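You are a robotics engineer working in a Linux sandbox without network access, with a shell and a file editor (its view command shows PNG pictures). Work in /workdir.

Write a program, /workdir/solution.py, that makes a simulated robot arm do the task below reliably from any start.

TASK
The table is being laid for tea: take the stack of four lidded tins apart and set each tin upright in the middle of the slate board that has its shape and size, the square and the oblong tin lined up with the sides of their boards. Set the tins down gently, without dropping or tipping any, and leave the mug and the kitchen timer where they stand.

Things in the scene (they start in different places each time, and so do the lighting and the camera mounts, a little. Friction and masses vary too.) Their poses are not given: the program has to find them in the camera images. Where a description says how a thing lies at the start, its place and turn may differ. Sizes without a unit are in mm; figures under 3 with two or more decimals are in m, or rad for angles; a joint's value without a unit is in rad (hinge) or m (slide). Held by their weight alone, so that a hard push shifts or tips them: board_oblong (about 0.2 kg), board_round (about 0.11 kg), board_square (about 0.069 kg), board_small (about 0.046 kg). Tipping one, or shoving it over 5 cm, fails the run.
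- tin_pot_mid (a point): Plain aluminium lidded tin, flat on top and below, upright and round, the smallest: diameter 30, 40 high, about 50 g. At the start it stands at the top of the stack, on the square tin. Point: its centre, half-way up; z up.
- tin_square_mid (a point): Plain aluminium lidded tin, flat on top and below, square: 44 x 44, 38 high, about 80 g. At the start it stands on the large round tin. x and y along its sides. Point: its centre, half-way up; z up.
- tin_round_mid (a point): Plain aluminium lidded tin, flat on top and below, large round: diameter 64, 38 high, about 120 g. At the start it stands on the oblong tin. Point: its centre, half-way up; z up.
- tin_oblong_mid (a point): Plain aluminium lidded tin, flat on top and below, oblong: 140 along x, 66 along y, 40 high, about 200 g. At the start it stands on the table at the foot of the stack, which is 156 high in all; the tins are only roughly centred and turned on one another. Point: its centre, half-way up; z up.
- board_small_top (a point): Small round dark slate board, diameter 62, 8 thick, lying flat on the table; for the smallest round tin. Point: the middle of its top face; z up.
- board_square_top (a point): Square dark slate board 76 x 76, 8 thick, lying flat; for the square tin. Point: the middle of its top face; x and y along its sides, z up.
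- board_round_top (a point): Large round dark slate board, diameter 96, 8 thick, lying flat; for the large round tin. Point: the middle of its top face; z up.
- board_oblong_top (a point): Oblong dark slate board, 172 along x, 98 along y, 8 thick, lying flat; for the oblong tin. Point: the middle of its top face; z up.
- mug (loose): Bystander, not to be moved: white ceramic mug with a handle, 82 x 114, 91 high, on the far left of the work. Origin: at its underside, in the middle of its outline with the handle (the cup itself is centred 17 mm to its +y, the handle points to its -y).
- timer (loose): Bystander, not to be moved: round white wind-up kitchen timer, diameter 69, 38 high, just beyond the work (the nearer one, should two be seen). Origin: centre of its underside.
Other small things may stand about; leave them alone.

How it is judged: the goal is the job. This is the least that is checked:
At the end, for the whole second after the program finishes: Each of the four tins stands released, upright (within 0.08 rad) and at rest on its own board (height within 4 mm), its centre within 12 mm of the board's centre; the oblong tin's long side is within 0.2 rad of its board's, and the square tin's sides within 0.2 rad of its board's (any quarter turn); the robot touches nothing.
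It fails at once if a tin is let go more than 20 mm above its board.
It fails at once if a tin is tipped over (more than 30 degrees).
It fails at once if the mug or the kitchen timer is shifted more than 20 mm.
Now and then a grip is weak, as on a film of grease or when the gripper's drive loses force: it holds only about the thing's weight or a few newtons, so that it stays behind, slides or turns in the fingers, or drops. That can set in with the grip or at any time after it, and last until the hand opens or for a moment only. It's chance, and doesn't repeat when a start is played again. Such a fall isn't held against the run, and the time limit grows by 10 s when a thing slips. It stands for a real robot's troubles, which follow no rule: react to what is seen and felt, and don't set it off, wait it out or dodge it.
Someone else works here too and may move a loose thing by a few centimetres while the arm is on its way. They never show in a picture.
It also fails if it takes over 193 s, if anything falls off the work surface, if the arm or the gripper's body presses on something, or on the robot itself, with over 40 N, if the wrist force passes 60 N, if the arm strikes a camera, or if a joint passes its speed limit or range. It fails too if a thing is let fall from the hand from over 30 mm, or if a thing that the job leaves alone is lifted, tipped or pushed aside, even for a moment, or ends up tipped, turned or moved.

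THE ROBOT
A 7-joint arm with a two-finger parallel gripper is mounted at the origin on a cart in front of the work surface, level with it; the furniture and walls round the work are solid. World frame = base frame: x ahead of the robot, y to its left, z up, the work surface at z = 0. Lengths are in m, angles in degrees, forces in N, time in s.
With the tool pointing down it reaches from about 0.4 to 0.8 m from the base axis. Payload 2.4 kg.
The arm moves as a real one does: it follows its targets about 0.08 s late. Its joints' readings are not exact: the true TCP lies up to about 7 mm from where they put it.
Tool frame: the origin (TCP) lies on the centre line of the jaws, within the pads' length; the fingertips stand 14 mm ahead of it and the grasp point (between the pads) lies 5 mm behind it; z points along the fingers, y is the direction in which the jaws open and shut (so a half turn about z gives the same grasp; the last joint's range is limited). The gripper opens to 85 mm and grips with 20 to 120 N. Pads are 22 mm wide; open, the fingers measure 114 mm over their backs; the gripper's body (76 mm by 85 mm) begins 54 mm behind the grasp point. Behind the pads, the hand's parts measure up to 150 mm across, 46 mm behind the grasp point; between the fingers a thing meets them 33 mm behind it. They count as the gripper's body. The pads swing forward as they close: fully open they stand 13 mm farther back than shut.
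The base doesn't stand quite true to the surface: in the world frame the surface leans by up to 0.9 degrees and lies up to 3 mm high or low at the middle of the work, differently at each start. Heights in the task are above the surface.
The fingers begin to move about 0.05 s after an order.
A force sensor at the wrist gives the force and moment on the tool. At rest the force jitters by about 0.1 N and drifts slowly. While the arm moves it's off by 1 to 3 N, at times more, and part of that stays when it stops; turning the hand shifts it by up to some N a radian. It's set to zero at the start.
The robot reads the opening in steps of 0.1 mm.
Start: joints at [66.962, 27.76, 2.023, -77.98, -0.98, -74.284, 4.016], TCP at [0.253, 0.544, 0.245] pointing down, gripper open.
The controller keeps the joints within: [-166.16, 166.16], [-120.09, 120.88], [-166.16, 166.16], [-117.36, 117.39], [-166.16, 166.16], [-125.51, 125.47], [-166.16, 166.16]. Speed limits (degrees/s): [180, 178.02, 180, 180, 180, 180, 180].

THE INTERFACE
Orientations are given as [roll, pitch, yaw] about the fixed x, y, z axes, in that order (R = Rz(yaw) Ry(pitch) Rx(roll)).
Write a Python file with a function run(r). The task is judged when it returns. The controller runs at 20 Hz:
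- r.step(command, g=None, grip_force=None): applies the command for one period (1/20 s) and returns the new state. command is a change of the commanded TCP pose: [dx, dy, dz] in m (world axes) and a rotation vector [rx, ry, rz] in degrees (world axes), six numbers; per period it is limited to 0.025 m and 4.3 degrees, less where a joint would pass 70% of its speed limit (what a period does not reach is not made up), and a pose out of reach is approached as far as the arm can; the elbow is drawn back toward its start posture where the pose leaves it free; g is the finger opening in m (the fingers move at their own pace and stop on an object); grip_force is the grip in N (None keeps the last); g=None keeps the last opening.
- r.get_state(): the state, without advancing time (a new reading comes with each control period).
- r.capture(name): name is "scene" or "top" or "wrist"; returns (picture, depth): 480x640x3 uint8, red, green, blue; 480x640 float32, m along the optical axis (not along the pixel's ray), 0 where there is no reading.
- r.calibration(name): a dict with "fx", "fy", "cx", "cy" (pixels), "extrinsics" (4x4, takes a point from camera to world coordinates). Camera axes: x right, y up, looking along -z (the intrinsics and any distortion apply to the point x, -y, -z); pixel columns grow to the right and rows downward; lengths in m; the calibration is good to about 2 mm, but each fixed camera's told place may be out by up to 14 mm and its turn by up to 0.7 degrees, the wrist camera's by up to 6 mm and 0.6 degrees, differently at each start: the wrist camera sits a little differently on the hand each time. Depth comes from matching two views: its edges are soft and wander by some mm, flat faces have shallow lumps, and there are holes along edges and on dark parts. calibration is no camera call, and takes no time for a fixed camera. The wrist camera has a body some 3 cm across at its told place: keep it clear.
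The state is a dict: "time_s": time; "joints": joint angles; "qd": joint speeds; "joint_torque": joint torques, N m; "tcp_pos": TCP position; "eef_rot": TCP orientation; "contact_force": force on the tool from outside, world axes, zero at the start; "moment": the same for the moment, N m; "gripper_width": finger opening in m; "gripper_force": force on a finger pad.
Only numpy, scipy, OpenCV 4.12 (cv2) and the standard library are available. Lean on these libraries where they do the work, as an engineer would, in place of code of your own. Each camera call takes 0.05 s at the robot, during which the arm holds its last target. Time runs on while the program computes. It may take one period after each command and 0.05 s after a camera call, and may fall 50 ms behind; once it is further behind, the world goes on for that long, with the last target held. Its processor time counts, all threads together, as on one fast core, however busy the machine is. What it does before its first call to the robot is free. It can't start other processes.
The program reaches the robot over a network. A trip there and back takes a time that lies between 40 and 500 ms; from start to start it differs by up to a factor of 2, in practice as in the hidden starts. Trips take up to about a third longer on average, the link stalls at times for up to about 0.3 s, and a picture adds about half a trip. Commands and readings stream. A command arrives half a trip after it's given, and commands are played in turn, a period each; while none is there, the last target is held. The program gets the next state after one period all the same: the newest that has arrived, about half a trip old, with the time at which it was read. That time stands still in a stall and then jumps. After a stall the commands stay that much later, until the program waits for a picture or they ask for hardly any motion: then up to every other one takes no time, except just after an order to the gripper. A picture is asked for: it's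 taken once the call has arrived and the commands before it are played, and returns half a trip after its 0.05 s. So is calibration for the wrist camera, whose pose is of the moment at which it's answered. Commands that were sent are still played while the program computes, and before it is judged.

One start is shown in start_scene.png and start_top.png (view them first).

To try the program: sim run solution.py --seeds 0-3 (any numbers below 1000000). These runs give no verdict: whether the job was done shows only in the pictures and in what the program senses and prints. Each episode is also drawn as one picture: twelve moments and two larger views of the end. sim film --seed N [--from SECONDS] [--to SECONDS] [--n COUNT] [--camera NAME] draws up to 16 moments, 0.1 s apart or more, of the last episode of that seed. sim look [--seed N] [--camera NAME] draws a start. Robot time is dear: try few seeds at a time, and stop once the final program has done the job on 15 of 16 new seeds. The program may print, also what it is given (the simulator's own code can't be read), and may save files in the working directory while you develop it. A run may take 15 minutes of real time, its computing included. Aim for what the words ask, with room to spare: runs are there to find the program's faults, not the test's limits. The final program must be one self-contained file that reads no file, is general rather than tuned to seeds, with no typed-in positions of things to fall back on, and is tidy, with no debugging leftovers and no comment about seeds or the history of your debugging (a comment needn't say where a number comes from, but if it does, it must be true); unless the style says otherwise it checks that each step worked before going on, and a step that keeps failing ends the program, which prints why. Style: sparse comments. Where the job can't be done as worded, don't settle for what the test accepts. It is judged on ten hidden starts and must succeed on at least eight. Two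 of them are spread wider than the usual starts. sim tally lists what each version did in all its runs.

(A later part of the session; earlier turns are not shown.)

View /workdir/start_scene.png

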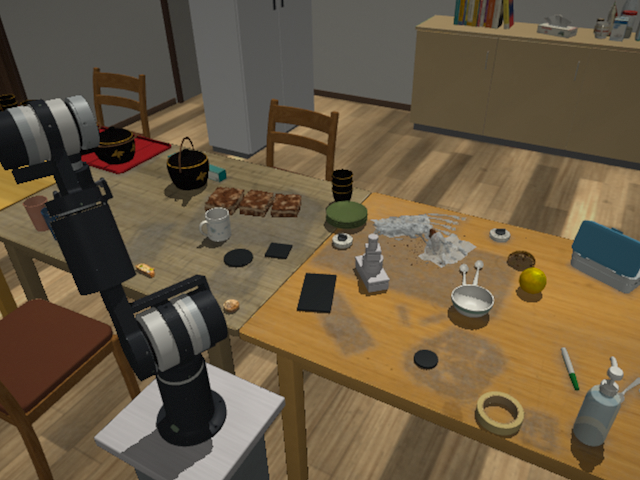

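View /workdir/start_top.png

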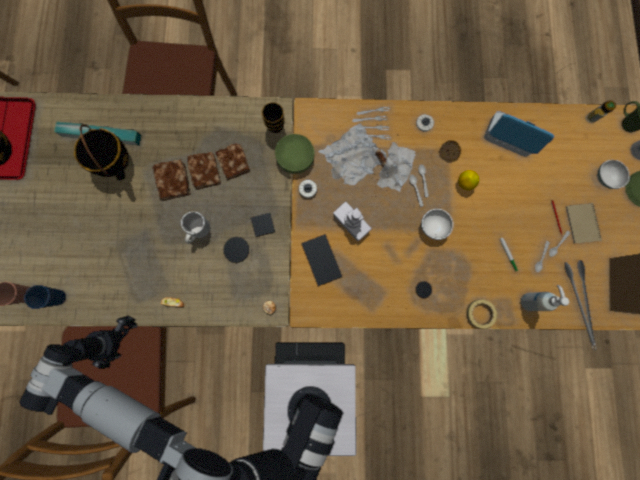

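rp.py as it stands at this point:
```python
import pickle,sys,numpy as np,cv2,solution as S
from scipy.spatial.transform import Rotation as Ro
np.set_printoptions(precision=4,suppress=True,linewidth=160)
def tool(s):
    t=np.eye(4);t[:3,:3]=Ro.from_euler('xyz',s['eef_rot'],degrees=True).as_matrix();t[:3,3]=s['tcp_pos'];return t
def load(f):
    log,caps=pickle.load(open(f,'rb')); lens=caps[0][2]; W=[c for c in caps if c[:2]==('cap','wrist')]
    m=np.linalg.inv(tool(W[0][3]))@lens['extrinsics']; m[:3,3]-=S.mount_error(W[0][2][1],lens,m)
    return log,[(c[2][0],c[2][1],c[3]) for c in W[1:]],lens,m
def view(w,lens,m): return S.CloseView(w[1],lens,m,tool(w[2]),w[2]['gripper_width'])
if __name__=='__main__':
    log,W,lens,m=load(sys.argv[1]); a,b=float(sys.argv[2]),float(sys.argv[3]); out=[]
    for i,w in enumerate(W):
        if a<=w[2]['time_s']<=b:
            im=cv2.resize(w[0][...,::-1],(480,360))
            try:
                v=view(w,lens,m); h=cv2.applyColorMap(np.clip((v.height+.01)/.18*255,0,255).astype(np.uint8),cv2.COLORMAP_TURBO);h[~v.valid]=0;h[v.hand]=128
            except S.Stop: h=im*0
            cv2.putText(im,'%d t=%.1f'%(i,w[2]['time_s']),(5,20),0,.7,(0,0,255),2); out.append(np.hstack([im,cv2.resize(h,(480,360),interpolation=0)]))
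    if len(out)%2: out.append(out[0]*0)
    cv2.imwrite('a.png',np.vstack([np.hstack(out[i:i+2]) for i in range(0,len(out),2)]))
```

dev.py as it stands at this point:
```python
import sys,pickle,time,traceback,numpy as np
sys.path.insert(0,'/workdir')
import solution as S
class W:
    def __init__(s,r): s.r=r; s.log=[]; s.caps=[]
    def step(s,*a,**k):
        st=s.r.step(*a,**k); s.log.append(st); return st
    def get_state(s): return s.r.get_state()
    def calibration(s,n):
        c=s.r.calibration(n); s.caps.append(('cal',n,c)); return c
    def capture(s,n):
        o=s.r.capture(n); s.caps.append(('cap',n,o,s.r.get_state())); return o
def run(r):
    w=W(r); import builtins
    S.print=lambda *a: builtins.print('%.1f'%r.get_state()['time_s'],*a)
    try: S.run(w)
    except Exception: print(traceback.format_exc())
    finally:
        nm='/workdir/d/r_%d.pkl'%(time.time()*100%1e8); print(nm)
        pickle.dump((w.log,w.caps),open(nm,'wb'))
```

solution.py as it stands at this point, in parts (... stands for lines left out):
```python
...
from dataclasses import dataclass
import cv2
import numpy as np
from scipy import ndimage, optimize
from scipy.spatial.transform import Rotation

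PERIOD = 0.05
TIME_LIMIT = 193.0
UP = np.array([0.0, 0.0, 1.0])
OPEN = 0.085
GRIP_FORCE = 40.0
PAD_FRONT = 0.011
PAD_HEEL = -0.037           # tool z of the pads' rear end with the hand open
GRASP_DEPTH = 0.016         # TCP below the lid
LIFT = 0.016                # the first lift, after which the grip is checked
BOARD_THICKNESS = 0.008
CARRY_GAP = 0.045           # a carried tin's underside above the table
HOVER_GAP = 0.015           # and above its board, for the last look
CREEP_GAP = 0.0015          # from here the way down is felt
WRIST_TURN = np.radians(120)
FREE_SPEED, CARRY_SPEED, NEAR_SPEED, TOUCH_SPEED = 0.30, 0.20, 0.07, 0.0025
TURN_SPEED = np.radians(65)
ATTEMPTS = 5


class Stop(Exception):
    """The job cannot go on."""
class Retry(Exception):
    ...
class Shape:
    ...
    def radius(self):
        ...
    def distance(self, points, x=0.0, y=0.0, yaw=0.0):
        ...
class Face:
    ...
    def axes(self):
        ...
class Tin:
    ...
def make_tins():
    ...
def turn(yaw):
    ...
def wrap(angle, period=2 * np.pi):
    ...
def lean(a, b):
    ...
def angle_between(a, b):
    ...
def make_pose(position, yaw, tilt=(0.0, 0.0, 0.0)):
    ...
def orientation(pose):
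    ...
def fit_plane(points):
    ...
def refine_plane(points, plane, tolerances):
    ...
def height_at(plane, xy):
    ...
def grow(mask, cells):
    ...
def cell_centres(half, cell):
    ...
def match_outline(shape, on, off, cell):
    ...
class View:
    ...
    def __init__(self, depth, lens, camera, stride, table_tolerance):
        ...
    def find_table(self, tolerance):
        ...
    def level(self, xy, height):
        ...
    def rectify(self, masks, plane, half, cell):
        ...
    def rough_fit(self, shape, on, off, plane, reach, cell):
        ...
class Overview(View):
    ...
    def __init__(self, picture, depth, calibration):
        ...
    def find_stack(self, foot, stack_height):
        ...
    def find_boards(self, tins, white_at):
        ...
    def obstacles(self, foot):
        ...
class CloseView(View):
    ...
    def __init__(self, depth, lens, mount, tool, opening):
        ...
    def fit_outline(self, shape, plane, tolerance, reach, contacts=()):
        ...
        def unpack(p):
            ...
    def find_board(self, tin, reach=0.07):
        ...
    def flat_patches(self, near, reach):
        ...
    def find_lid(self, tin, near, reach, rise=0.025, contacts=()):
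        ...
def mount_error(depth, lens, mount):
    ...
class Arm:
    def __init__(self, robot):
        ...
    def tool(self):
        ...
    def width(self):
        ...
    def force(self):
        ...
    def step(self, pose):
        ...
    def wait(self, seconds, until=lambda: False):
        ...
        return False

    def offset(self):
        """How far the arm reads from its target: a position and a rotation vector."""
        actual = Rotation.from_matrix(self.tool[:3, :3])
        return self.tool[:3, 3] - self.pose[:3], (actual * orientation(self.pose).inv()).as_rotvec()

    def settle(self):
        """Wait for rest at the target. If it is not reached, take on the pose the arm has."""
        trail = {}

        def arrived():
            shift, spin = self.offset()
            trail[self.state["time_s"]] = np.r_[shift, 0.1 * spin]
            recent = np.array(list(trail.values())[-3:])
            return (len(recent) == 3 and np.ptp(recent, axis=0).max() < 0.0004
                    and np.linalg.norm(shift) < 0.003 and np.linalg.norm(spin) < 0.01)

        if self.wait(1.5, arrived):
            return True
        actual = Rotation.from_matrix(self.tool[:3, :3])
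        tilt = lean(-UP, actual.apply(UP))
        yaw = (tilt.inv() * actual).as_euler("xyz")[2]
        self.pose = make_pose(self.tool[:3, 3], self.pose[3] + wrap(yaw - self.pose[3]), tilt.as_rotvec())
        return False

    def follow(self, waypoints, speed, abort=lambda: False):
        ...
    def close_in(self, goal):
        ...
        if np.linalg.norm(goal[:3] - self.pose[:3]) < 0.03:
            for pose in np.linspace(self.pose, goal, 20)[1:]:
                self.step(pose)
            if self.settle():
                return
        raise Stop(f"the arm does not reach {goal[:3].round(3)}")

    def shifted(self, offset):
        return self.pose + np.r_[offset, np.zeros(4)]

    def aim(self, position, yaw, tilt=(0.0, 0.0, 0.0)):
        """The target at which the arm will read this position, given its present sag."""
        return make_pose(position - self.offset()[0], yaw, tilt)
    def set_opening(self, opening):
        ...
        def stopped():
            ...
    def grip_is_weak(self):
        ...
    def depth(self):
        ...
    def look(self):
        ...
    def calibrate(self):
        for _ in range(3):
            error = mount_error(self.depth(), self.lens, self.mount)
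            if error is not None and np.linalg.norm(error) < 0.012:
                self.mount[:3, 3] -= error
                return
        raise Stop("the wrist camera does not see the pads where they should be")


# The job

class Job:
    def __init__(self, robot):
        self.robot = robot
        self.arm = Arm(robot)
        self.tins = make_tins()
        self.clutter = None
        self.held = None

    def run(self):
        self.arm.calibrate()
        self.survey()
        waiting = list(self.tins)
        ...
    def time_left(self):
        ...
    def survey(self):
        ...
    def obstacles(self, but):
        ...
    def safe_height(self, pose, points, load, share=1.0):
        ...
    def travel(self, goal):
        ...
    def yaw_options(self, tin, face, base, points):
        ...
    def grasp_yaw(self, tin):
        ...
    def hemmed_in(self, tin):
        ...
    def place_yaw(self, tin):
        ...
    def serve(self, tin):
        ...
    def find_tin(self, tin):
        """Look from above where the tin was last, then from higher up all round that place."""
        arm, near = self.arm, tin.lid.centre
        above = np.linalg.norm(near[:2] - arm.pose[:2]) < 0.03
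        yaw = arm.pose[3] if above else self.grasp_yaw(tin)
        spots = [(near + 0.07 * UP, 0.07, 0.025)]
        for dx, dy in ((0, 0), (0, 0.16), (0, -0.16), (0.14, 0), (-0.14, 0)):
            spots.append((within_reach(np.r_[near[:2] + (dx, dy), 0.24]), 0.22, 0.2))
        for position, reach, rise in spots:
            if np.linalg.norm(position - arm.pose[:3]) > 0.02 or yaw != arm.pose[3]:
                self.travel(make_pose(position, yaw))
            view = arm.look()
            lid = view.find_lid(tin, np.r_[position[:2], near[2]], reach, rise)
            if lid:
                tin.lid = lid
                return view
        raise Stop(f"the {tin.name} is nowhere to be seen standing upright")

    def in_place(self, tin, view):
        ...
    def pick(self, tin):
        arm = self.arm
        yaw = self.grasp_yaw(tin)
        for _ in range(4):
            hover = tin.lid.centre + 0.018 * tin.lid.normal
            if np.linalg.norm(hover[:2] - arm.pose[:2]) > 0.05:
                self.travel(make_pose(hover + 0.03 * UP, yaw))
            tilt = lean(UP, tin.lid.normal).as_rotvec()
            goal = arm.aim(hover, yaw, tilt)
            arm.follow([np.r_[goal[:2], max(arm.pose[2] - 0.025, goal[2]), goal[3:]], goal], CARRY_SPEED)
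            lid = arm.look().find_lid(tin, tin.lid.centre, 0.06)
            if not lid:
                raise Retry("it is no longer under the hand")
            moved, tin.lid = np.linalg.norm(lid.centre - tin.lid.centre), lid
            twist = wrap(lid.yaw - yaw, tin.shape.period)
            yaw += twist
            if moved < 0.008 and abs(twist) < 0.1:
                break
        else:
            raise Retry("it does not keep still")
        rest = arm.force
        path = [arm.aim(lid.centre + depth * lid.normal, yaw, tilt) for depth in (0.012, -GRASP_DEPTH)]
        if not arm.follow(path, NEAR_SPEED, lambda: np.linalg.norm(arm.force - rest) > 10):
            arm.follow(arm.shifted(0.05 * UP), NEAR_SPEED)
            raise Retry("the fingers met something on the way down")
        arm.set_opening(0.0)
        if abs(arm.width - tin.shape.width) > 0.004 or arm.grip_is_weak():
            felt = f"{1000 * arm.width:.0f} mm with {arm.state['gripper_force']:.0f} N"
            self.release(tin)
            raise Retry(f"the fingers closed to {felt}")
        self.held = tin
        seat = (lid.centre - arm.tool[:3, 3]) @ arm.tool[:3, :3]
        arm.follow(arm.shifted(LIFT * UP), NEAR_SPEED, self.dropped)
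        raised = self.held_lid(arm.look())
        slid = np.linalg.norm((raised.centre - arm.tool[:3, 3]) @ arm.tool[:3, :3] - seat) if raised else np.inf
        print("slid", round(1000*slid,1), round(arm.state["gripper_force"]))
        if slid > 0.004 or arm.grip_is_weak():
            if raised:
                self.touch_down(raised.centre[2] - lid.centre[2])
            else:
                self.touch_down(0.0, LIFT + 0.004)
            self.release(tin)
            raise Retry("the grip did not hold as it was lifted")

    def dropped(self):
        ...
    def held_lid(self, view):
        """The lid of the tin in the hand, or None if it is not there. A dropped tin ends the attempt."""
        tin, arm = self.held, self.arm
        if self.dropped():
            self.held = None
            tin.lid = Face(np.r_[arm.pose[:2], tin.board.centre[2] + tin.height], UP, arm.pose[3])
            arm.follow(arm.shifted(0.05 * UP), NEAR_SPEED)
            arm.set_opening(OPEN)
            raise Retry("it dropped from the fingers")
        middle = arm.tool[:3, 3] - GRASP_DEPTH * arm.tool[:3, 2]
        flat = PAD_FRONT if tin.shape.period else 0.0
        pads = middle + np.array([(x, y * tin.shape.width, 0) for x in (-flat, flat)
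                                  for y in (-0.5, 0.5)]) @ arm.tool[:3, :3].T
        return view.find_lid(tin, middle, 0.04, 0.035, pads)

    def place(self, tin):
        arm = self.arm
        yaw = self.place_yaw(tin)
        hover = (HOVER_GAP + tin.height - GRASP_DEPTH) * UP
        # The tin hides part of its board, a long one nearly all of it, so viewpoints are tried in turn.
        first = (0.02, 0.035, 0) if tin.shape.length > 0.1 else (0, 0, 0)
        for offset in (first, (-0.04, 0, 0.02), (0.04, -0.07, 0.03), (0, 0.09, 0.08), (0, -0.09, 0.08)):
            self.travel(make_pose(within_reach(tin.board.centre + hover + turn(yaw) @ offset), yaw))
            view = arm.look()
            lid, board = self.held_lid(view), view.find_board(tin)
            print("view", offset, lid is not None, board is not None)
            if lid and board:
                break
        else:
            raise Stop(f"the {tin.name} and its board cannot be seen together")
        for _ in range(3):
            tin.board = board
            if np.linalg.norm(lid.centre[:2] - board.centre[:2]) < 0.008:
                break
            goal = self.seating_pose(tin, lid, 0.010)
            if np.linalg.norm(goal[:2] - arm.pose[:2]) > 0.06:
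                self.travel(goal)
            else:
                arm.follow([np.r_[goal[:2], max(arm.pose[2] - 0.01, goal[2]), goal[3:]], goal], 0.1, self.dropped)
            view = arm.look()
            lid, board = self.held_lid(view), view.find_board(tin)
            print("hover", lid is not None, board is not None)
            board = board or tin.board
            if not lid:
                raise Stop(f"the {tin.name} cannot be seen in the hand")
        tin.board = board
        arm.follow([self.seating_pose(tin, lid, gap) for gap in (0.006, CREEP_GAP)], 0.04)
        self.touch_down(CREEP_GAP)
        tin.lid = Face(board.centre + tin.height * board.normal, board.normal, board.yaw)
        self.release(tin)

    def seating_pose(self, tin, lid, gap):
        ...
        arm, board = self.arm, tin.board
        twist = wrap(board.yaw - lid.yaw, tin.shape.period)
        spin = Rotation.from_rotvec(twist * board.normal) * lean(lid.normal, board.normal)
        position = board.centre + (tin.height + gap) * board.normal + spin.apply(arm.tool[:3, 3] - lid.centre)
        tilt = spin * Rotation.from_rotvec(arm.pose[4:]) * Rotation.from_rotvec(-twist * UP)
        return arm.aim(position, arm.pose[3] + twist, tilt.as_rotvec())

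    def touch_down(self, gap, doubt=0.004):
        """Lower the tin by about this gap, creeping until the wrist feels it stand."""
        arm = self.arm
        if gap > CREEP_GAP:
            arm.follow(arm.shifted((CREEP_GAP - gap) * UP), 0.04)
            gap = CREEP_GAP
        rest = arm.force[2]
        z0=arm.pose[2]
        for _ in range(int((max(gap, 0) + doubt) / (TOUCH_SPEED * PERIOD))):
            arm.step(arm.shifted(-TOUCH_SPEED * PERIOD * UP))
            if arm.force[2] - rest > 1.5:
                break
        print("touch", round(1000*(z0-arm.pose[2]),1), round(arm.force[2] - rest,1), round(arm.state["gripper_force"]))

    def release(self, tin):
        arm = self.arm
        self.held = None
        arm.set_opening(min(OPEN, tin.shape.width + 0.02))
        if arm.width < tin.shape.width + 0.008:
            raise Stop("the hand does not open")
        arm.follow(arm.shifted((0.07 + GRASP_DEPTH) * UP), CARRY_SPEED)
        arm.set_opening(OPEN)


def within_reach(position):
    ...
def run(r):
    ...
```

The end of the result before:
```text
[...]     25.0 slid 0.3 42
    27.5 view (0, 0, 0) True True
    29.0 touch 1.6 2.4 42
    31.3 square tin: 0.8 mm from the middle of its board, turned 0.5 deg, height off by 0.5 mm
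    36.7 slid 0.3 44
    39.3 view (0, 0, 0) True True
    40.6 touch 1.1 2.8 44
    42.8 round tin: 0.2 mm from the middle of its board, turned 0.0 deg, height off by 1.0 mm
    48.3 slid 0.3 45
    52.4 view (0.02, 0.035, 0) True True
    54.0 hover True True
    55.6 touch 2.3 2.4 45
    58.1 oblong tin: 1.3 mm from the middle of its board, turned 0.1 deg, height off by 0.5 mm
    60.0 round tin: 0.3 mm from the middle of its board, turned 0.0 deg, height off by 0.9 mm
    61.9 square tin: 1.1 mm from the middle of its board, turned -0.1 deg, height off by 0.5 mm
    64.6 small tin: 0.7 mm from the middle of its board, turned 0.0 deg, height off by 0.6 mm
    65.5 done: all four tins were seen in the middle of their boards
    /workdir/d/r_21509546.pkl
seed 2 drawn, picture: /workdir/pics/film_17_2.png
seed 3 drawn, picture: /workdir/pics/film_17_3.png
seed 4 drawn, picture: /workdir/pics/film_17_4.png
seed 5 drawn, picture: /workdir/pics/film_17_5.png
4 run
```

```bash
cd /workdir; cat > tr.py <<'E'
from rp import *
log,W,lens,m=load(sys.argv[1])
for s in log:
    if float(sys.argv[2])<s['time_s']<float(sys.argv[3]): print(round(s['time_s'],2),s['tcp_pos'],s['eef_rot'].round(1),round(s['gripper_width'],4),round(s['gripper_force'],1),s['contact_force'].round(1))
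E
python3 tr.py d/r_21508967.pkl 58.5 65; python3 rp.py d/r_21508967.pkl 55 65
```

View /workdir/a.png

```text
58.52 [0.6183 0.215  0.0505] [-179.5   -0.6   13.5] 0.085 0.0 [ 0.4 -0.1  0.7]
58.57 [0.6184 0.2149 0.0477] [-179.5   -0.6   13.5] 0.085 0.0 [ 0.7 -0.5  0.7]
58.62 [0.6179 0.2146 0.0428] [-179.5   -0.5   13.5] 0.085 0.0 [ 0.6 -0.6  0.3]
58.67 [0.6173 0.2145 0.0385] [-179.5   -0.4   13.5] 0.085 0.0 [ 0.6 -0.2 -0.1]
58.73 [0.6169 0.2144 0.0344] [-179.5   -0.4   13.5] 0.085 0.0 [ 0.2 -0.4 -0.5]
58.77 [0.6167 0.2144 0.0306] [-179.5   -0.3   13.5] 0.085 0.0 [ 0.5  0.1 -0.2]
58.83 [0.6166 0.2144 0.0272] [-179.5   -0.3   13.5] 0.085 0.0 [ 0.3  0.2 -0.1]
58.87 [0.6165 0.2144 0.0248] [-179.5   -0.3   13.5] 0.085 0.0 [ 0.  -0.  -0.4]
58.92 [0.6164 0.2144 0.0224] [-179.5   -0.2   13.5] 0.085 0.0 [-0.1 -0.1 -0. ]
58.98 [0.6163 0.2144 0.0212] [-179.5   -0.2   13.5] 0.085 0.0 [ 0.2 -0.2 -0.1]
59.02 [0.6164 0.2144 0.0207] [-179.5   -0.3   13.5] 0.085 0.0 [ 0.4 -0.1 -0.1]
59.08 [0.6164 0.2144 0.0207] [-179.5   -0.3   13.5] 0.085 0.0 [ 0.4 -0.1  0.5]
59.12 [0.6163 0.2144 0.0207] [-179.5   -0.3   13.5] 0.085 0.0 [ 0.3 -0.2  0.2]
59.17 [0.6163 0.2143 0.0208] [-179.5   -0.3   13.5] 0.085 0.0 [ 0.1 -0.2  0.1]
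59.23 [0.6162 0.2143 0.0208] [-179.5   -0.3   13.5] 0.085 0.0 [ 0.3 -0.2  0.1]
59.27 [0.6161 0.2143 0.0208] [-179.5   -0.3   13.5] 0.085 0.0 [ 0.3 -0.   0.1]
59.33 [0.6161 0.2143 0.0208] [-179.5   -0.3   13.5] 0.085 0.0 [ 0.4 -0.2  0.2]
59.38 [0.616  0.2142 0.0208] [-179.5   -0.3   13.5] 0.0844 0.0 [ 0.4 -0.2  0.1]
59.42 [0.616  0.2142 0.0208] [-179.5   -0.2   13.5] 0.0795 0.0 [ 0.2 -0.2  0.1]
59.47 [0.616  0.2142 0.0208] [-179.5   -0.2   13.5] 0.0728 0.0 [ 0.1 -0.2  0.1]
59.52 [0.6162 0.2142 0.0213] [-179.5   -0.3   13.5] 0.0652 41.7 [-8.1 -2.5 11.6]
59.58 [0.6167 0.2144 0.0214] [-179.5   -0.3   13.5] 0.0652 48.2 [-0.4 -0.3 -1. ]
59.62 [0.6166 0.2145 0.0213] [-179.5   -0.3   13.5] 0.0652 48.4 [0.3 0.1 0.7]
59.67 [0.6166 0.2145 0.0213] [-179.5   -0.3   13.5] 0.0652 48.6 [0.7 0.1 0.9]
59.73 [0.6166 0.2145 0.0213] [-179.5   -0.3   13.5] 0.0652 48.6 [0.2 0.  1.2]
59.77 [0.6166 0.2145 0.0213] [-179.5   -0.3   13.5] 0.0652 48.6 [-0.2 -0.2  1.9]
59.83 [0.6166 0.2145 0.0213] [-179.5   -0.3   13.5] 0.0652 48.6 [-0.7 -0.2  2.3]
59.87 [0.6166 0.2145 0.0213] [-179.5   -0.3   13.5] 0.0652 48.7 [-0.9 -0.2  2.6]
59.92 [0.6167 0.2145 0.0213] [-179.5   -0.3   13.5] 0.0652 48.7 [-0.5 -0.2  1.4]
59.98 [0.6166 0.2145 0.0214] [-179.5   -0.3   13.5] 0.0652 48.2 [ 0.6  0.1 -1.6]
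60.02 [0.616  0.2144 0.0215] [-179.5   -0.2   13.5] 0.0652 48.1 [-0.  -0.  -2.8]
60.08 [0.6155 0.2142 0.0226] [-179.5   -0.1   13.5] 0.0652 48.1 [ 0.  -0.1 -2.9]
60.12 [0.6154 0.2141 0.025 ] [-179.5   -0.1   13.5] 0.0652 48.1 [ 0.   0.1 -2.9]
60.17 [0.6157 0.2142 0.0285] [-179.5   -0.1   13.5] 0.0652 48.1 [ 0.3  0.1 -2. ]
60.23 [0.6162 0.2143 0.032 ] [-179.5   -0.2   13.5] 0.0652 48.1 [ 0.1 -0.  -2.3]
60.27 [0.6167 0.2145 0.0349] [-179.5   -0.3   13.5] 0.0652 48.1 [ 0.   0.5 -2.2]
60.33 [0.617  0.2146 0.0368] [-179.5   -0.4   13.5] 0.0652 48.1 [ 0.4 -0.1 -2.1]
60.38 [0.617  0.2146 0.0375] [-179.5   -0.4   13.5] 0.0652 48.1 [ 0.5 -0.1 -2.1]
60.42 [0.6169 0.2146 0.0376] [-179.5   -0.4   13.5] 0.0652 48.1 [ 0.1 -0.2 -2.4]
60.48 [0.6168 0.2146 0.0376] [-179.5   -0.4   13.5] 0.0652 48.1 [ 0.1 -0.1 -2.3]
60.92 [0.6167 0.2145 0.0376] [-179.5   -0.3   13.5] 0.0649 54.2 [ 0.3 -0.1 -2.2]
60.97 [0.6167 0.2145 0.0375] [-179.5   -0.3   13.5] 0.0649 54.2 [ 0.1 -0.1 -2.3]
61.02 [0.6167 0.2145 0.0374] [-179.5   -0.3   13.5] 0.0649 54.2 [ 0.2 -0.1 -2.2]
61.08 [0.6166 0.2144 0.0373] [-179.5   -0.3   13.5] 0.0649 54.2 [ 0.3 -0.  -2.1]
61.11 [0.6166 0.2144 0.0372] [-179.5   -0.3   13.5] 0.0649 54.2 [ 0.2 -0.1 -1.9]
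61.17 [0.6164 0.2144 0.0368] [-179.5   -0.3   13.5] 0.0649 54.2 [ 0.2 -0.  -1.9]
61.23 [0.6164 0.2144 0.0361] [-179.5   -0.3   13.5] 0.0649 54.2 [ 0.1 -0.2 -2. ]
61.27 [0.6168 0.2145 0.035 ] [-179.5   -0.3   13.5] 0.0649 54.2 [ 0.3 -0.3 -1.8]
61.31 [0.617  0.2145 0.034 ] [-179.5   -0.3   13.5] 0.0649 54.2 [ 0.2  0.  -1.7]
61.37 [0.6174 0.2147 0.032 ] [-179.5   -0.4   13.5] 0.0649 54.2 [ 0.2 -0.2 -1.7]
61.42 [0.6175 0.2148 0.0295] [-179.5   -0.4   13.5] 0.0649 54.2 [ 0.7 -0.3 -1.7]
61.47 [0.6174 0.2147 0.0277] [-179.5   -0.4   13.5] 0.0649 54.2 [ 0.6 -0.1 -1.7]
61.52 [0.6174 0.2147 0.027 ] [-179.5   -0.4   13.5] 0.0649 58.8 [-6.6  1.5 34.4]
61.58 [0.6174 0.2148 0.0271] [-179.5   -0.4   13.5] 0.0649 57.8 [-7.5  0.3 27.7]
61.62 [0.6174 0.2148 0.0271] [-179.5   -0.4   13.5] 0.0649 57.7 [-6.8 -0.3 26.4]
61.67 [0.6178 0.2147 0.027 ] [-179.6   -0.4   13.6] 0.0649 58.0 [-7.1  0.1 28.7]
61.73 [0.6179 0.2147 0.027 ] [-179.6   -0.5   13.6] 0.0649 57.9 [-7.1  0.1 27.8]
61.77 [0.6179 0.2147 0.0271] [-179.6   -0.5   13.6] 0.0649 57.8 [-6.8 -0.3 27.2]
61.83 [0.6179 0.2147 0.0271] [-179.6   -0.5   13.6] 0.0649 57.8 [-6.8  0.1 26.9]
61.88 [0.6179 0.2147 0.0271] [-179.6   -0.5   13.6] 0.0649 57.8 [-6.7  0.1 26.6]
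61.92 [0.6179 0.2147 0.0271] [-179.6   -0.5   13.6] 0.0649 57.7 [-6.5 -0.  26.1]
61.98 [0.6179 0.2147 0.027 ] [-179.6   -0.5   13.6] 0.0649 57.8 [-6.5  0.2 27.5]
62.02 [0.6179 0.2147 0.027 ] [-179.6   -0.5   13.6] 0.0649 57.8 [-6.4  0.2 27.5]
62.07 [0.6179 0.2147 0.027 ] [-179.6   -0.5   13.6] 0.0649 57.8 [-6.3  0.3 27.5]
62.12 [0.6178 0.2147 0.027 ] [-179.6   -0.5   13.6] 0.0649 57.8 [-6.2  0.2 27.7]
62.17 [0.6178 0.2147 0.027 ] [-179.6   -0.5   13.6] 0.0649 57.8 [-5.9  0.3 27.8]
62.23 [0.6178 0.2147 0.027 ] [-179.6   -0.5   13.6] 0.0649 57.8 [-6.   0.3 27.8]
62.27 [0.6178 0.2147 0.027 ] [-179.6   -0.5   13.6] 0.0649 57.8 [-6.   0.2 27.5]
62.32 [0.6179 0.2147 0.027 ] [-179.6   -0.5   13.6] 0.0649 57.8 [-6.5  0.2 27.8]
62.38 [0.6179 0.2147 0.027 ] [-179.6   -0.5   13.6] 0.0649 57.9 [-6.6  0.2 27.9]
62.42 [0.6179 0.2147 0.027 ] [-179.6   -0.5   13.6] 0.0649 57.9 [-6.5  0.1 27.9]
62.46 [0.6179 0.2147 0.027 ] [-179.6   -0.5   13.6] 0.0649 57.9 [-6.6  0.2 27.9]
62.52 [0.6179 0.2147 0.027 ] [-179.6   -0.5   13.6] 0.0649 57.9 [-6.5  0.1 27.9]
62.58 [0.6179 0.2147 0.027 ] [-179.6   -0.5   13.6] 0.0649 57.9 [-6.6  0.2 27.8]
62.62 [0.6179 0.2147 0.027 ] [-179.6   -0.5   13.6] 0.0649 57.9 [-6.7  0.1 28. ]
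62.67 [0.6179 0.2147 0.027 ] [-179.6   -0.5   13.6] 0.0649 57.9 [-6.7  0.1 28. ]
62.72 [0.6179 0.2147 0.027 ] [-179.6   -0.5   13.6] 0.0649 57.9 [-6.7  0.1 28. ]
62.77 [0.6179 0.2147 0.027 ] [-179.6   -0.5   13.6] 0.0649 57.9 [-6.7  0.  28. ]
62.83 [0.6179 0.2147 0.027 ] [-179.6   -0.5   13.6] 0.0649 57.9 [-6.8  0.1 28. ]
62.88 [0.6179 0.2147 0.027 ] [-179.6   -0.5   13.6] 0.0649 57.9 [-6.8  0.2 28. ]
62.92 [0.6179 0.2147 0.027 ] [-179.6   -0.5   13.6] 0.0649 57.9 [-6.8  0.1 28. ]
62.98 [0.6179 0.2147 0.027 ] [-179.6   -0.5   13.6] 0.0649 57.9 [-6.8  0.1 28. ]
63.02 [0.6179 0.2147 0.027 ] [-179.6   -0.5   13.6] 0.0649 57.9 [-6.9  0.1 28.1]
63.07 [0.6179 0.2147 0.027 ] [-179.6   -0.5   13.6] 0.0649 57.9 [-6.9  0.1 28. ]
63.12 [0.6178 0.2147 0.027 ] [-179.6   -0.5   13.6] 0.0649 57.9 [-6.9  0.2 28.1]
63.17 [0.6179 0.2147 0.027 ] [-179.6   -0.5   13.6] 0.0649 57.9 [-6.9  0.1 28.1]
63.23 [0.6179 0.2147 0.027 ] [-179.6   -0.5   13.6] 0.0649 58.0 [-7.1  0.2 29.3]
63.27 [0.6179 0.2147 0.027 ] [-179.6   -0.5   13.6] 0.0649 58.2 [-7.6  0.1 31. ]
63.33 [0.6179 0.2147 0.027 ] [-179.6   -0.5   13.6] 0.0649 58.5 [-8.2  0.  33.2]
63.38 [0.6179 0.2147 0.027 ] [-179.6   -0.5   13.6] 0.0649 58.7 [-8.7  0.  34.7]
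63.42 [0.6179 0.2147 0.027 ] [-179.6   -0.5   13.6] 0.0649 58.9 [-9.   0.1 36.4]
63.48 [0.6179 0.2147 0.027 ] [-179.6   -0.5   13.6] 0.0649 59.1 [-9.5  0.2 37.9]
63.52 [0.6179 0.2147 0.027 ] [-179.6   -0.5   13.6] 0.0649 59.3 [-10.    0.2  39.5]
63.57 [0.6178 0.2147 0.027 ] [-179.6   -0.5   13.6] 0.0649 59.5 [-10.2   0.1  40.8]
63.62 [0.6178 0.2147 0.027 ] [-179.6   -0.5   13.6] 0.0649 59.7 [-10.7   0.2  42.7]
63.67 [0.6178 0.2147 0.027 ] [-179.6   -0.5   13.6] 0.0649 59.9 [-11.    0.2  44.3]
63.72 [0.6178 0.2147 0.027 ] [-179.6   -0.5   13.6] 0.0649 60.0 [-11.4   0.2  45.6]
63.76 [0.6178 0.2147 0.0269] [-179.6   -0.5   13.6] 0.0649 60.2 [-11.6   0.2  46.9]
63.83 [0.6178 0.2147 0.0269] [-179.5   -0.5   13.6] 0.0649 60.5 [-12.3   0.1  49.1]
63.88 [0.6178 0.2147 0.0269] [-179.5   -0.5   13.6] 0.0649 60.6 [-12.6   0.3  50.6]
63.91 [0.6178 0.2147 0.0269] [-179.5   -0.5   13.6] 0.0649 60.8 [-12.9   0.2  51.6]
63.97 [0.6179 0.2147 0.0269] [-179.5   -0.5   13.6] 0.0649 61.0 [-13.8   0.1  53.8]
64.03 [0.6179 0.2147 0.0269] [-179.5   -0.5   13.6] 0.0649 61.3 [-14.4  -0.   55.7]
```

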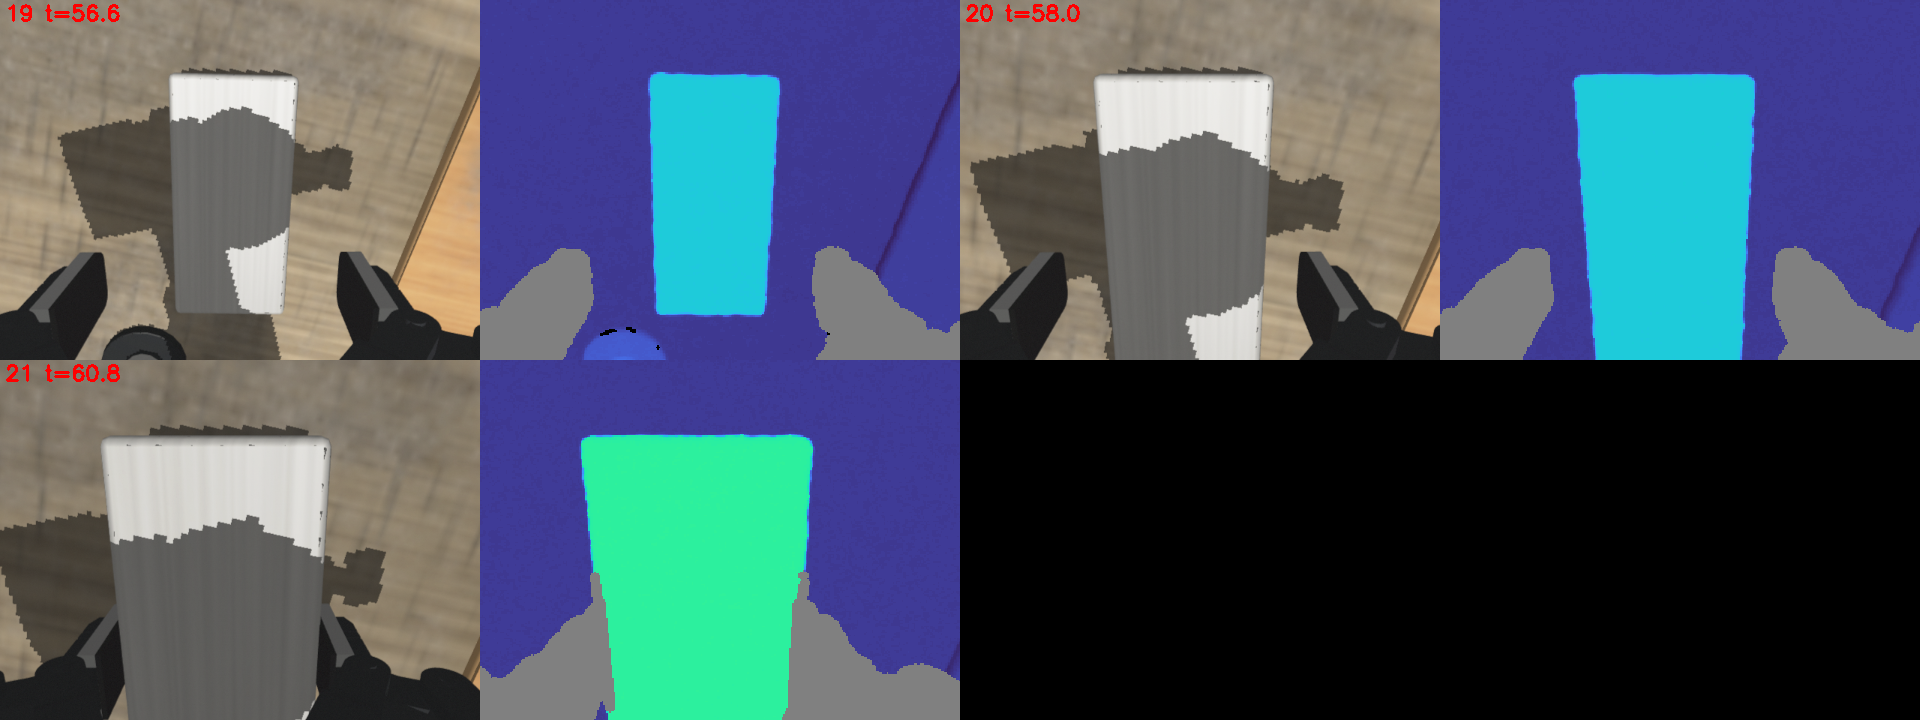

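```bash
cd /workdir; python3 - <<'E'
s=open('solution.py').read()
def R(a,b):
    global s
    assert a in s,a
    s=s.replace(a,b)
R("GRIP_FORCE = 40.0","GRIP_FORCE = 25.0")
R("HOVER_GAP = 0.015           # and above its board, for the last look\n","HOVER_GAP = 0.030           # and above its board: more than it can slide in the fingers\nLAST_GAP = 0.010            # for the last look\n")
R("# from here the way down is felt","# from here it creeps")
R("FREE_SPEED, CARRY_SPEED, NEAR_SPEED, TOUCH_SPEED = 0.30, 0.20, 0.07, 0.0025","FREE_SPEED, CARRY_SPEED, NEAR_SPEED, LOWER_SPEED, CREEP_SPEED = 0.30, 0.20, 0.05, 0.010, 0.0025")
a=s.index("    def settle"); b=s.index("    def shifted")
s=s[:a]+'''    def settle(self, stop=lambda: False):
        """Wait for rest at the target. If it is not reached, take on the pose the arm has."""
        trail = {}

        def arrived():
            shift, spin = self.offset()
            trail[self.state["time_s"]] = np.r_[shift, 0.1 * spin]
            recent = np.array(list(trail.values())[-3:])
            return (len(recent) == 3 and np.ptp(recent, axis=0).max() < 0.0004
                    and np.linalg.norm(shift) < 0.003 and np.linalg.norm(spin) < 0.01)

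        if self.wait(1.5, lambda: stop() or arrived()):
            return True
        actual = Rotation.from_matrix(self.tool[:3, :3])
        tilt = lean(-UP, actual.apply(UP))
        yaw = (tilt.inv() * actual).as_euler("xyz")[2]
        self.pose = make_pose(self.tool[:3, 3], self.pose[3] + wrap(yaw - self.pose[3]), tilt.as_rotvec())
        return False

    def timed(self, waypoints, speed):
        """One pose per period through the waypoints, with corners and ends smoothed."""
        path = np.vstack([self.pose, waypoints])
        legs = np.diff(path, axis=0)
        times = np.r_[0, np.cumsum(np.maximum(np.linalg.norm(legs[:, :3], axis=1) / speed,
                                              np.linalg.norm(legs[:, 3:], axis=1) / TURN_SPEED) + 1e-9)]
        ramp = 7 if speed > NEAR_SPEED else 5
        clock = np.arange(np.ceil(times[-1] / PERIOD) + ramp) * PERIOD
        poses = np.column_stack([np.interp(clock, times, column) for column in path.T])
        return ndimage.uniform_filter1d(poses, ramp, axis=0, mode="nearest", origin=ramp // 2)

    def follow(self, waypoints, speed, abort=lambda: False):
        """Move through the waypoints and come to rest. False if it was aborted, or if the hand
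        met something and backed away."""
        limit = max(12.0, np.linalg.norm(self.force) + 8)

        def bumped():
            return np.linalg.norm(self.force) > limit

        for _ in range(2):
            poses = self.timed(waypoints, speed)
            for count, pose in enumerate(poses):
                self.step(pose)
                if abort() or bumped():
                    break
                if np.linalg.norm(poses[:, :3] - self.state["tcp_pos"], axis=1).min() > 0.03:
                    raise Stop("the arm left its path")
            reached = self.settle(bumped)
            if bumped():
                print("the hand met something and backs away")
                for pose in poses[count::-1][:20]:
                    self.step(pose)
                self.settle()
                return False
            if reached or abort():
                return not abort()
            waypoints, speed = poses[-1], NEAR_SPEED    # make up for what the joints' limits took off
        raise Stop(f"the arm does not reach {poses[-1, :3].round(3)}")

    def touch_down(self, gap, doubt=0.004):
        """Lower a load by about this gap, until the wrist feels it stand. The target never leads
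        the reading by more than 3 mm, which bounds the force however late the link is."""
        rest, sag, ground = self.force[2], self.offset()[0][2], self.pose[2] - max(gap, 0)
        deadline = self.state["time_s"] + 20

        def carried():
            return self.force[2] - rest < 1.5

        while self.pose[2] > ground - doubt and self.state["time_s"] < deadline:
            speed = LOWER_SPEED if self.pose[2] > ground + CREEP_GAP else CREEP_SPEED
            self.step(self.shifted(-speed * PERIOD * UP) if self.offset()[0][2] - sag < 0.003 else self.pose)
            if not carried() and not self.wait(0.3, carried):
                break
        print("touch", round(1000*(ground-self.pose[2]),1), round(self.force[2] - rest,1), round(self.state["gripper_force"]))

'''+s[b:]
a=s.index("    def touch_down",s.index("class Job")); b=s.index("    def release")
s=s[:a]+s[b:]
R("self.touch_down(raised","arm.touch_down(raised")
R("self.touch_down(0.0, LIFT + 0.004)","arm.touch_down(LIFT)")
R("""        rest = arm.force
        path""","        path")
R("NEAR_SPEED, lambda: np.linalg.norm(arm.force - rest) > 10):","NEAR_SPEED):")
a=s.index("        for _ in range(3):\n            tin.board = board"); b=s.index("        tin.lid = Face(board.centre + tin.height")
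s=s[:a]+'''        for _ in range(3):
            tin.board = board
            goal = self.seating_pose(tin, lid, LAST_GAP)
            over = np.r_[goal[:2], max(goal[2], min(arm.pose[2], goal[2] + HOVER_GAP)), goal[3:]]
            if np.linalg.norm(goal[:2] - arm.pose[:2]) > 0.06:
                self.travel(over)
            arm.follow([over, goal], NEAR_SPEED, self.dropped)
            view = arm.look()
            lid, board = self.held_lid(view), view.find_board(tin)
            print("hover", lid is not None, board is not None)
            board = board or tin.board
            if not lid:
                arm.touch_down(LAST_GAP)
                self.release(tin)
                raise Retry("its lid went out of sight in the hand")
            if np.linalg.norm(lid.centre[:2] - board.centre[:2]) < 0.008:
                break
        tin.board = board
        gap = (lid.centre - board.centre) @ board.normal - tin.height
        arm.follow(self.seating_pose(tin, lid, gap), NEAR_SPEED)
        arm.touch_down(gap)
'''+s[b:]
R("""        tin.lid = Face(board.centre + tin.height * board.normal, board.normal, board.yaw)
        self.release(tin)""","        self.release(tin)")
R("""        self.held = None
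        arm.set_opening(min""","""        self.held = None
        tin.lid = Face(arm.tool[:3, 3] + GRASP_DEPTH * UP, UP, arm.pose[3])
        arm.set_opening(min""")
R("spots = [(near + 0.07 * UP, 0.07, 0.025)]","spots = [(near + 0.07 * UP, 0.07, 0.03)]")
open('solution.py','w').write(s)
import solution as S, numpy as np
a=S.Arm.__new__(S.Arm); a.pose=np.zeros(7)
print(a.timed(np.r_[.01,np.zeros(6)],.05)[:,0], a.timed(np.r_[.0,np.zeros(6)],.2)[:,0],a.timed(np.r_[.033,np.zeros(6)],.2)[:,0])
E
sim run dev.py --seeds 6-9
```

```text
[0.     0.0005 0.0015 0.003  0.005  0.007  0.0085 0.0095 0.01   0.01  ] [0. 0. 0. 0. 0. 0. 0. 0.] [0.         0.00142857 0.00428571 0.00857143 0.01328571 0.018
 0.02271429 0.02742857 0.03071429 0.03257143 0.033     ]
seed 6: ran (83.51 s, 1.31 s of it while the program computed)
  peaks (forces smoothed over 0.04 s; joint_speed as a share of its limit): {'wrist_N': 10.81, 'joint_speed': 0.22}
  printed:
    10.7 slid 0.2 27
    13.8 view (0, 0, 0) True True
    15.1 hover True True
    17.5 touch 0.2 11.3 28
    20.4 small tin: 0.4 mm from the middle of its board, turned 0.0 deg, height off by 1.0 mm
    27.7 slid 0.4 26
    31.6 view (0, 0, 0) True True
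    33.1 hover True True
    35.5 touch 0.3 6.2 26
    38.3 square tin: 1.7 mm from the middle of its board, turned -0.3 deg, height off by 0.2 mm
    46.2 slid 0.5 28
    48.0 view (0, 0, 0) True True
    49.4 hover True True
    51.8 touch 0.1 7.8 28
    54.1 round tin: 0.8 mm from the middle of its board, turned 0.0 deg, height off by 0.5 mm
    60.6 slid 0.6 29
    66.0 view (0.02, 0.035, 0) True True
    69.0 hover True True
    71.5 touch 0.5 4.3 30
    74.0 oblong tin: 1.3 mm from the middle of its board, turned 0.2 deg, height off by 0.5 mm
    77.1 round tin: 0.8 mm from the middle of its board, turned 0.0 deg, height off by 0.5 mm
    79.6 square tin: 1.5 mm from the middle of its board, turned -0.3 deg, height off by 0.2 mm
    81.2 small tin: 0.6 mm from the middle of its board, turned 0.0 deg, height off by 1.0 mm
    82.0 done: all four tins were seen in the middle of their boards
    /workdir/d/r_21526966.pkl
seed 7: ran (83.22 s, 1.41 s of it while the program computed)
  peaks (forces smoothed over 0.04 s; joint_speed as a share of its limit): {'wrist_N': 13.69, 'joint_speed': 0.39}
  printed:
    9.7 slid 0.3 27
    14.1 view (0, 0, 0) True True
    15.4 hover True True
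    17.9 touch 0.6 8.8 28
    20.8 small tin: 0.7 mm from the middle of its board, turned 0.0 deg, height off by 0.5 mm
    28.6 slid 0.2 25
    31.1 view (0, 0, 0) True True
    32.6 hover True True
    35.1 touch 0.8 10.9 27
    37.9 square tin: 1.4 mm from the middle of its board, turned -0.3 deg, height off by 0.5 mm
    44.5 slid 0.7 28
    47.0 view (0, 0, 0) True True
    48.4 hover True True
    50.8 touch 0.4 7.8 28
    53.1 round tin: 1.0 mm from the middle of its board, turned 0.0 deg, height off by 0.5 mm
    60.5 slid 0.6 28
    64.7 view (0.02, 0.035, 0) True True
    67.5 hover True True
    70.0 touch 0.6 6.7 29
    72.4 oblong tin: 1.6 mm from the middle of its board, turned -0.2 deg, height off by 0.5 mm
    75.6 round tin: 1.0 mm from the middle of its board, turned 0.0 deg, height off by 0.5 mm
    77.2 square tin: 1.6 mm from the middle of its board, turned -1.0 deg, height off by 0.5 mm
    80.9 small tin: 1.0 mm from the middle of its board, turned 0.0 deg, height off by 0.5 mm
    81.7 done: all four tins were seen in the middle of their boards
    /workdir/d/r_21527039.pkl
seed 8: ran (2.09 s, 0.23 s of it while the program computed)
  peaks (forces smoothed over 0.04 s; joint_speed as a share of its limit): {'wrist_N': 0.02, 'joint_speed': 0.0}
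  printed:
    0.7 stopped: fewer than four boards are in the top picture
    /workdir/d/r_21517606.pkl
seed 9: stopped at 71.23 s: the program stopped with an error, or used up its computing time (71.23 s, 1.18 s of it while the program computed)
  peaks (forces smoothed over 0.04 s; joint_speed as a share of its limit): {'wrist_N': 11.31, 'joint_speed': 0.25}; upsets: ['board_oblong was moved 22 mm at 53.4 s']
  printed:
    Traceback (most recent call last):
      File "/workdir/dev.py", line 20, in run
        pickle.dump((w.log,w.caps),open(nm,'wb'))
        ~~~~~~~~~~~^^^^^^^^^^^^^^^^^^^^^^^^^^^^^^
    OSError: [Errno 27] File too large
    8.3 slid 0.5 27
    11.3 view (0, 0, 0) True True
    12.7 hover True True
    15.1 touch 1.0 9.5 28
    17.4 small tin: 0.8 mm from the middle of its board, turned 0.0 deg, height off by 0.3 mm
    24.1 slid 0.6 26
    26.3 view (0, 0, 0) True True
    27.6 hover True True
    30.1 touch 0.4 4.8 26
    32.3 square tin: 0.7 mm from the middle of its board, turned 0.7 deg, height off by 0.4 mm
    38.2 slid 0.4 28
    40.3 view (0, 0, 0) True True
    41.5 hover True True
    44.1 touch 0.6 4.9 28
    46.2 round tin: 0.7 mm from the middle of its board, turned 0.0 deg, height off by 0.1 mm
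    51.9 slid 0.5 28
    55.4 view (0.02, 0.035, 0) True False
    57.2 view (-0.04, 0, 0.02) True True
    59.3 hover True True
    61.7 touch 0.4 8.4 29
    63.8 oblong tin: 1.8 mm from the middle of its board, turned 0.1 deg, height off by 0.4 mm
    65.9 round tin: 0.3 mm from the middle of its board, turned 0.0 deg, height off by 0.1 mm
    68.4 square tin: 0.7 mm from the middle of its board, turned 0.8 deg, height off by 0.4 mm
    70.4 small tin: 0.9 mm from the middle of its board, turned 0.0 deg, height off by 0.3 mm
    71.2 done: all four tins were seen in the middle of their boards
    /workdir/d/r_21526369.pkl
seed 6 drawn, picture: /workdir/pics/film_21_6.png
seed 7 drawn, picture: /workdir/pics/film_21_7.png
seed 9 drawn, picture: /workdir/pics/film_21_9.png
4 run
```

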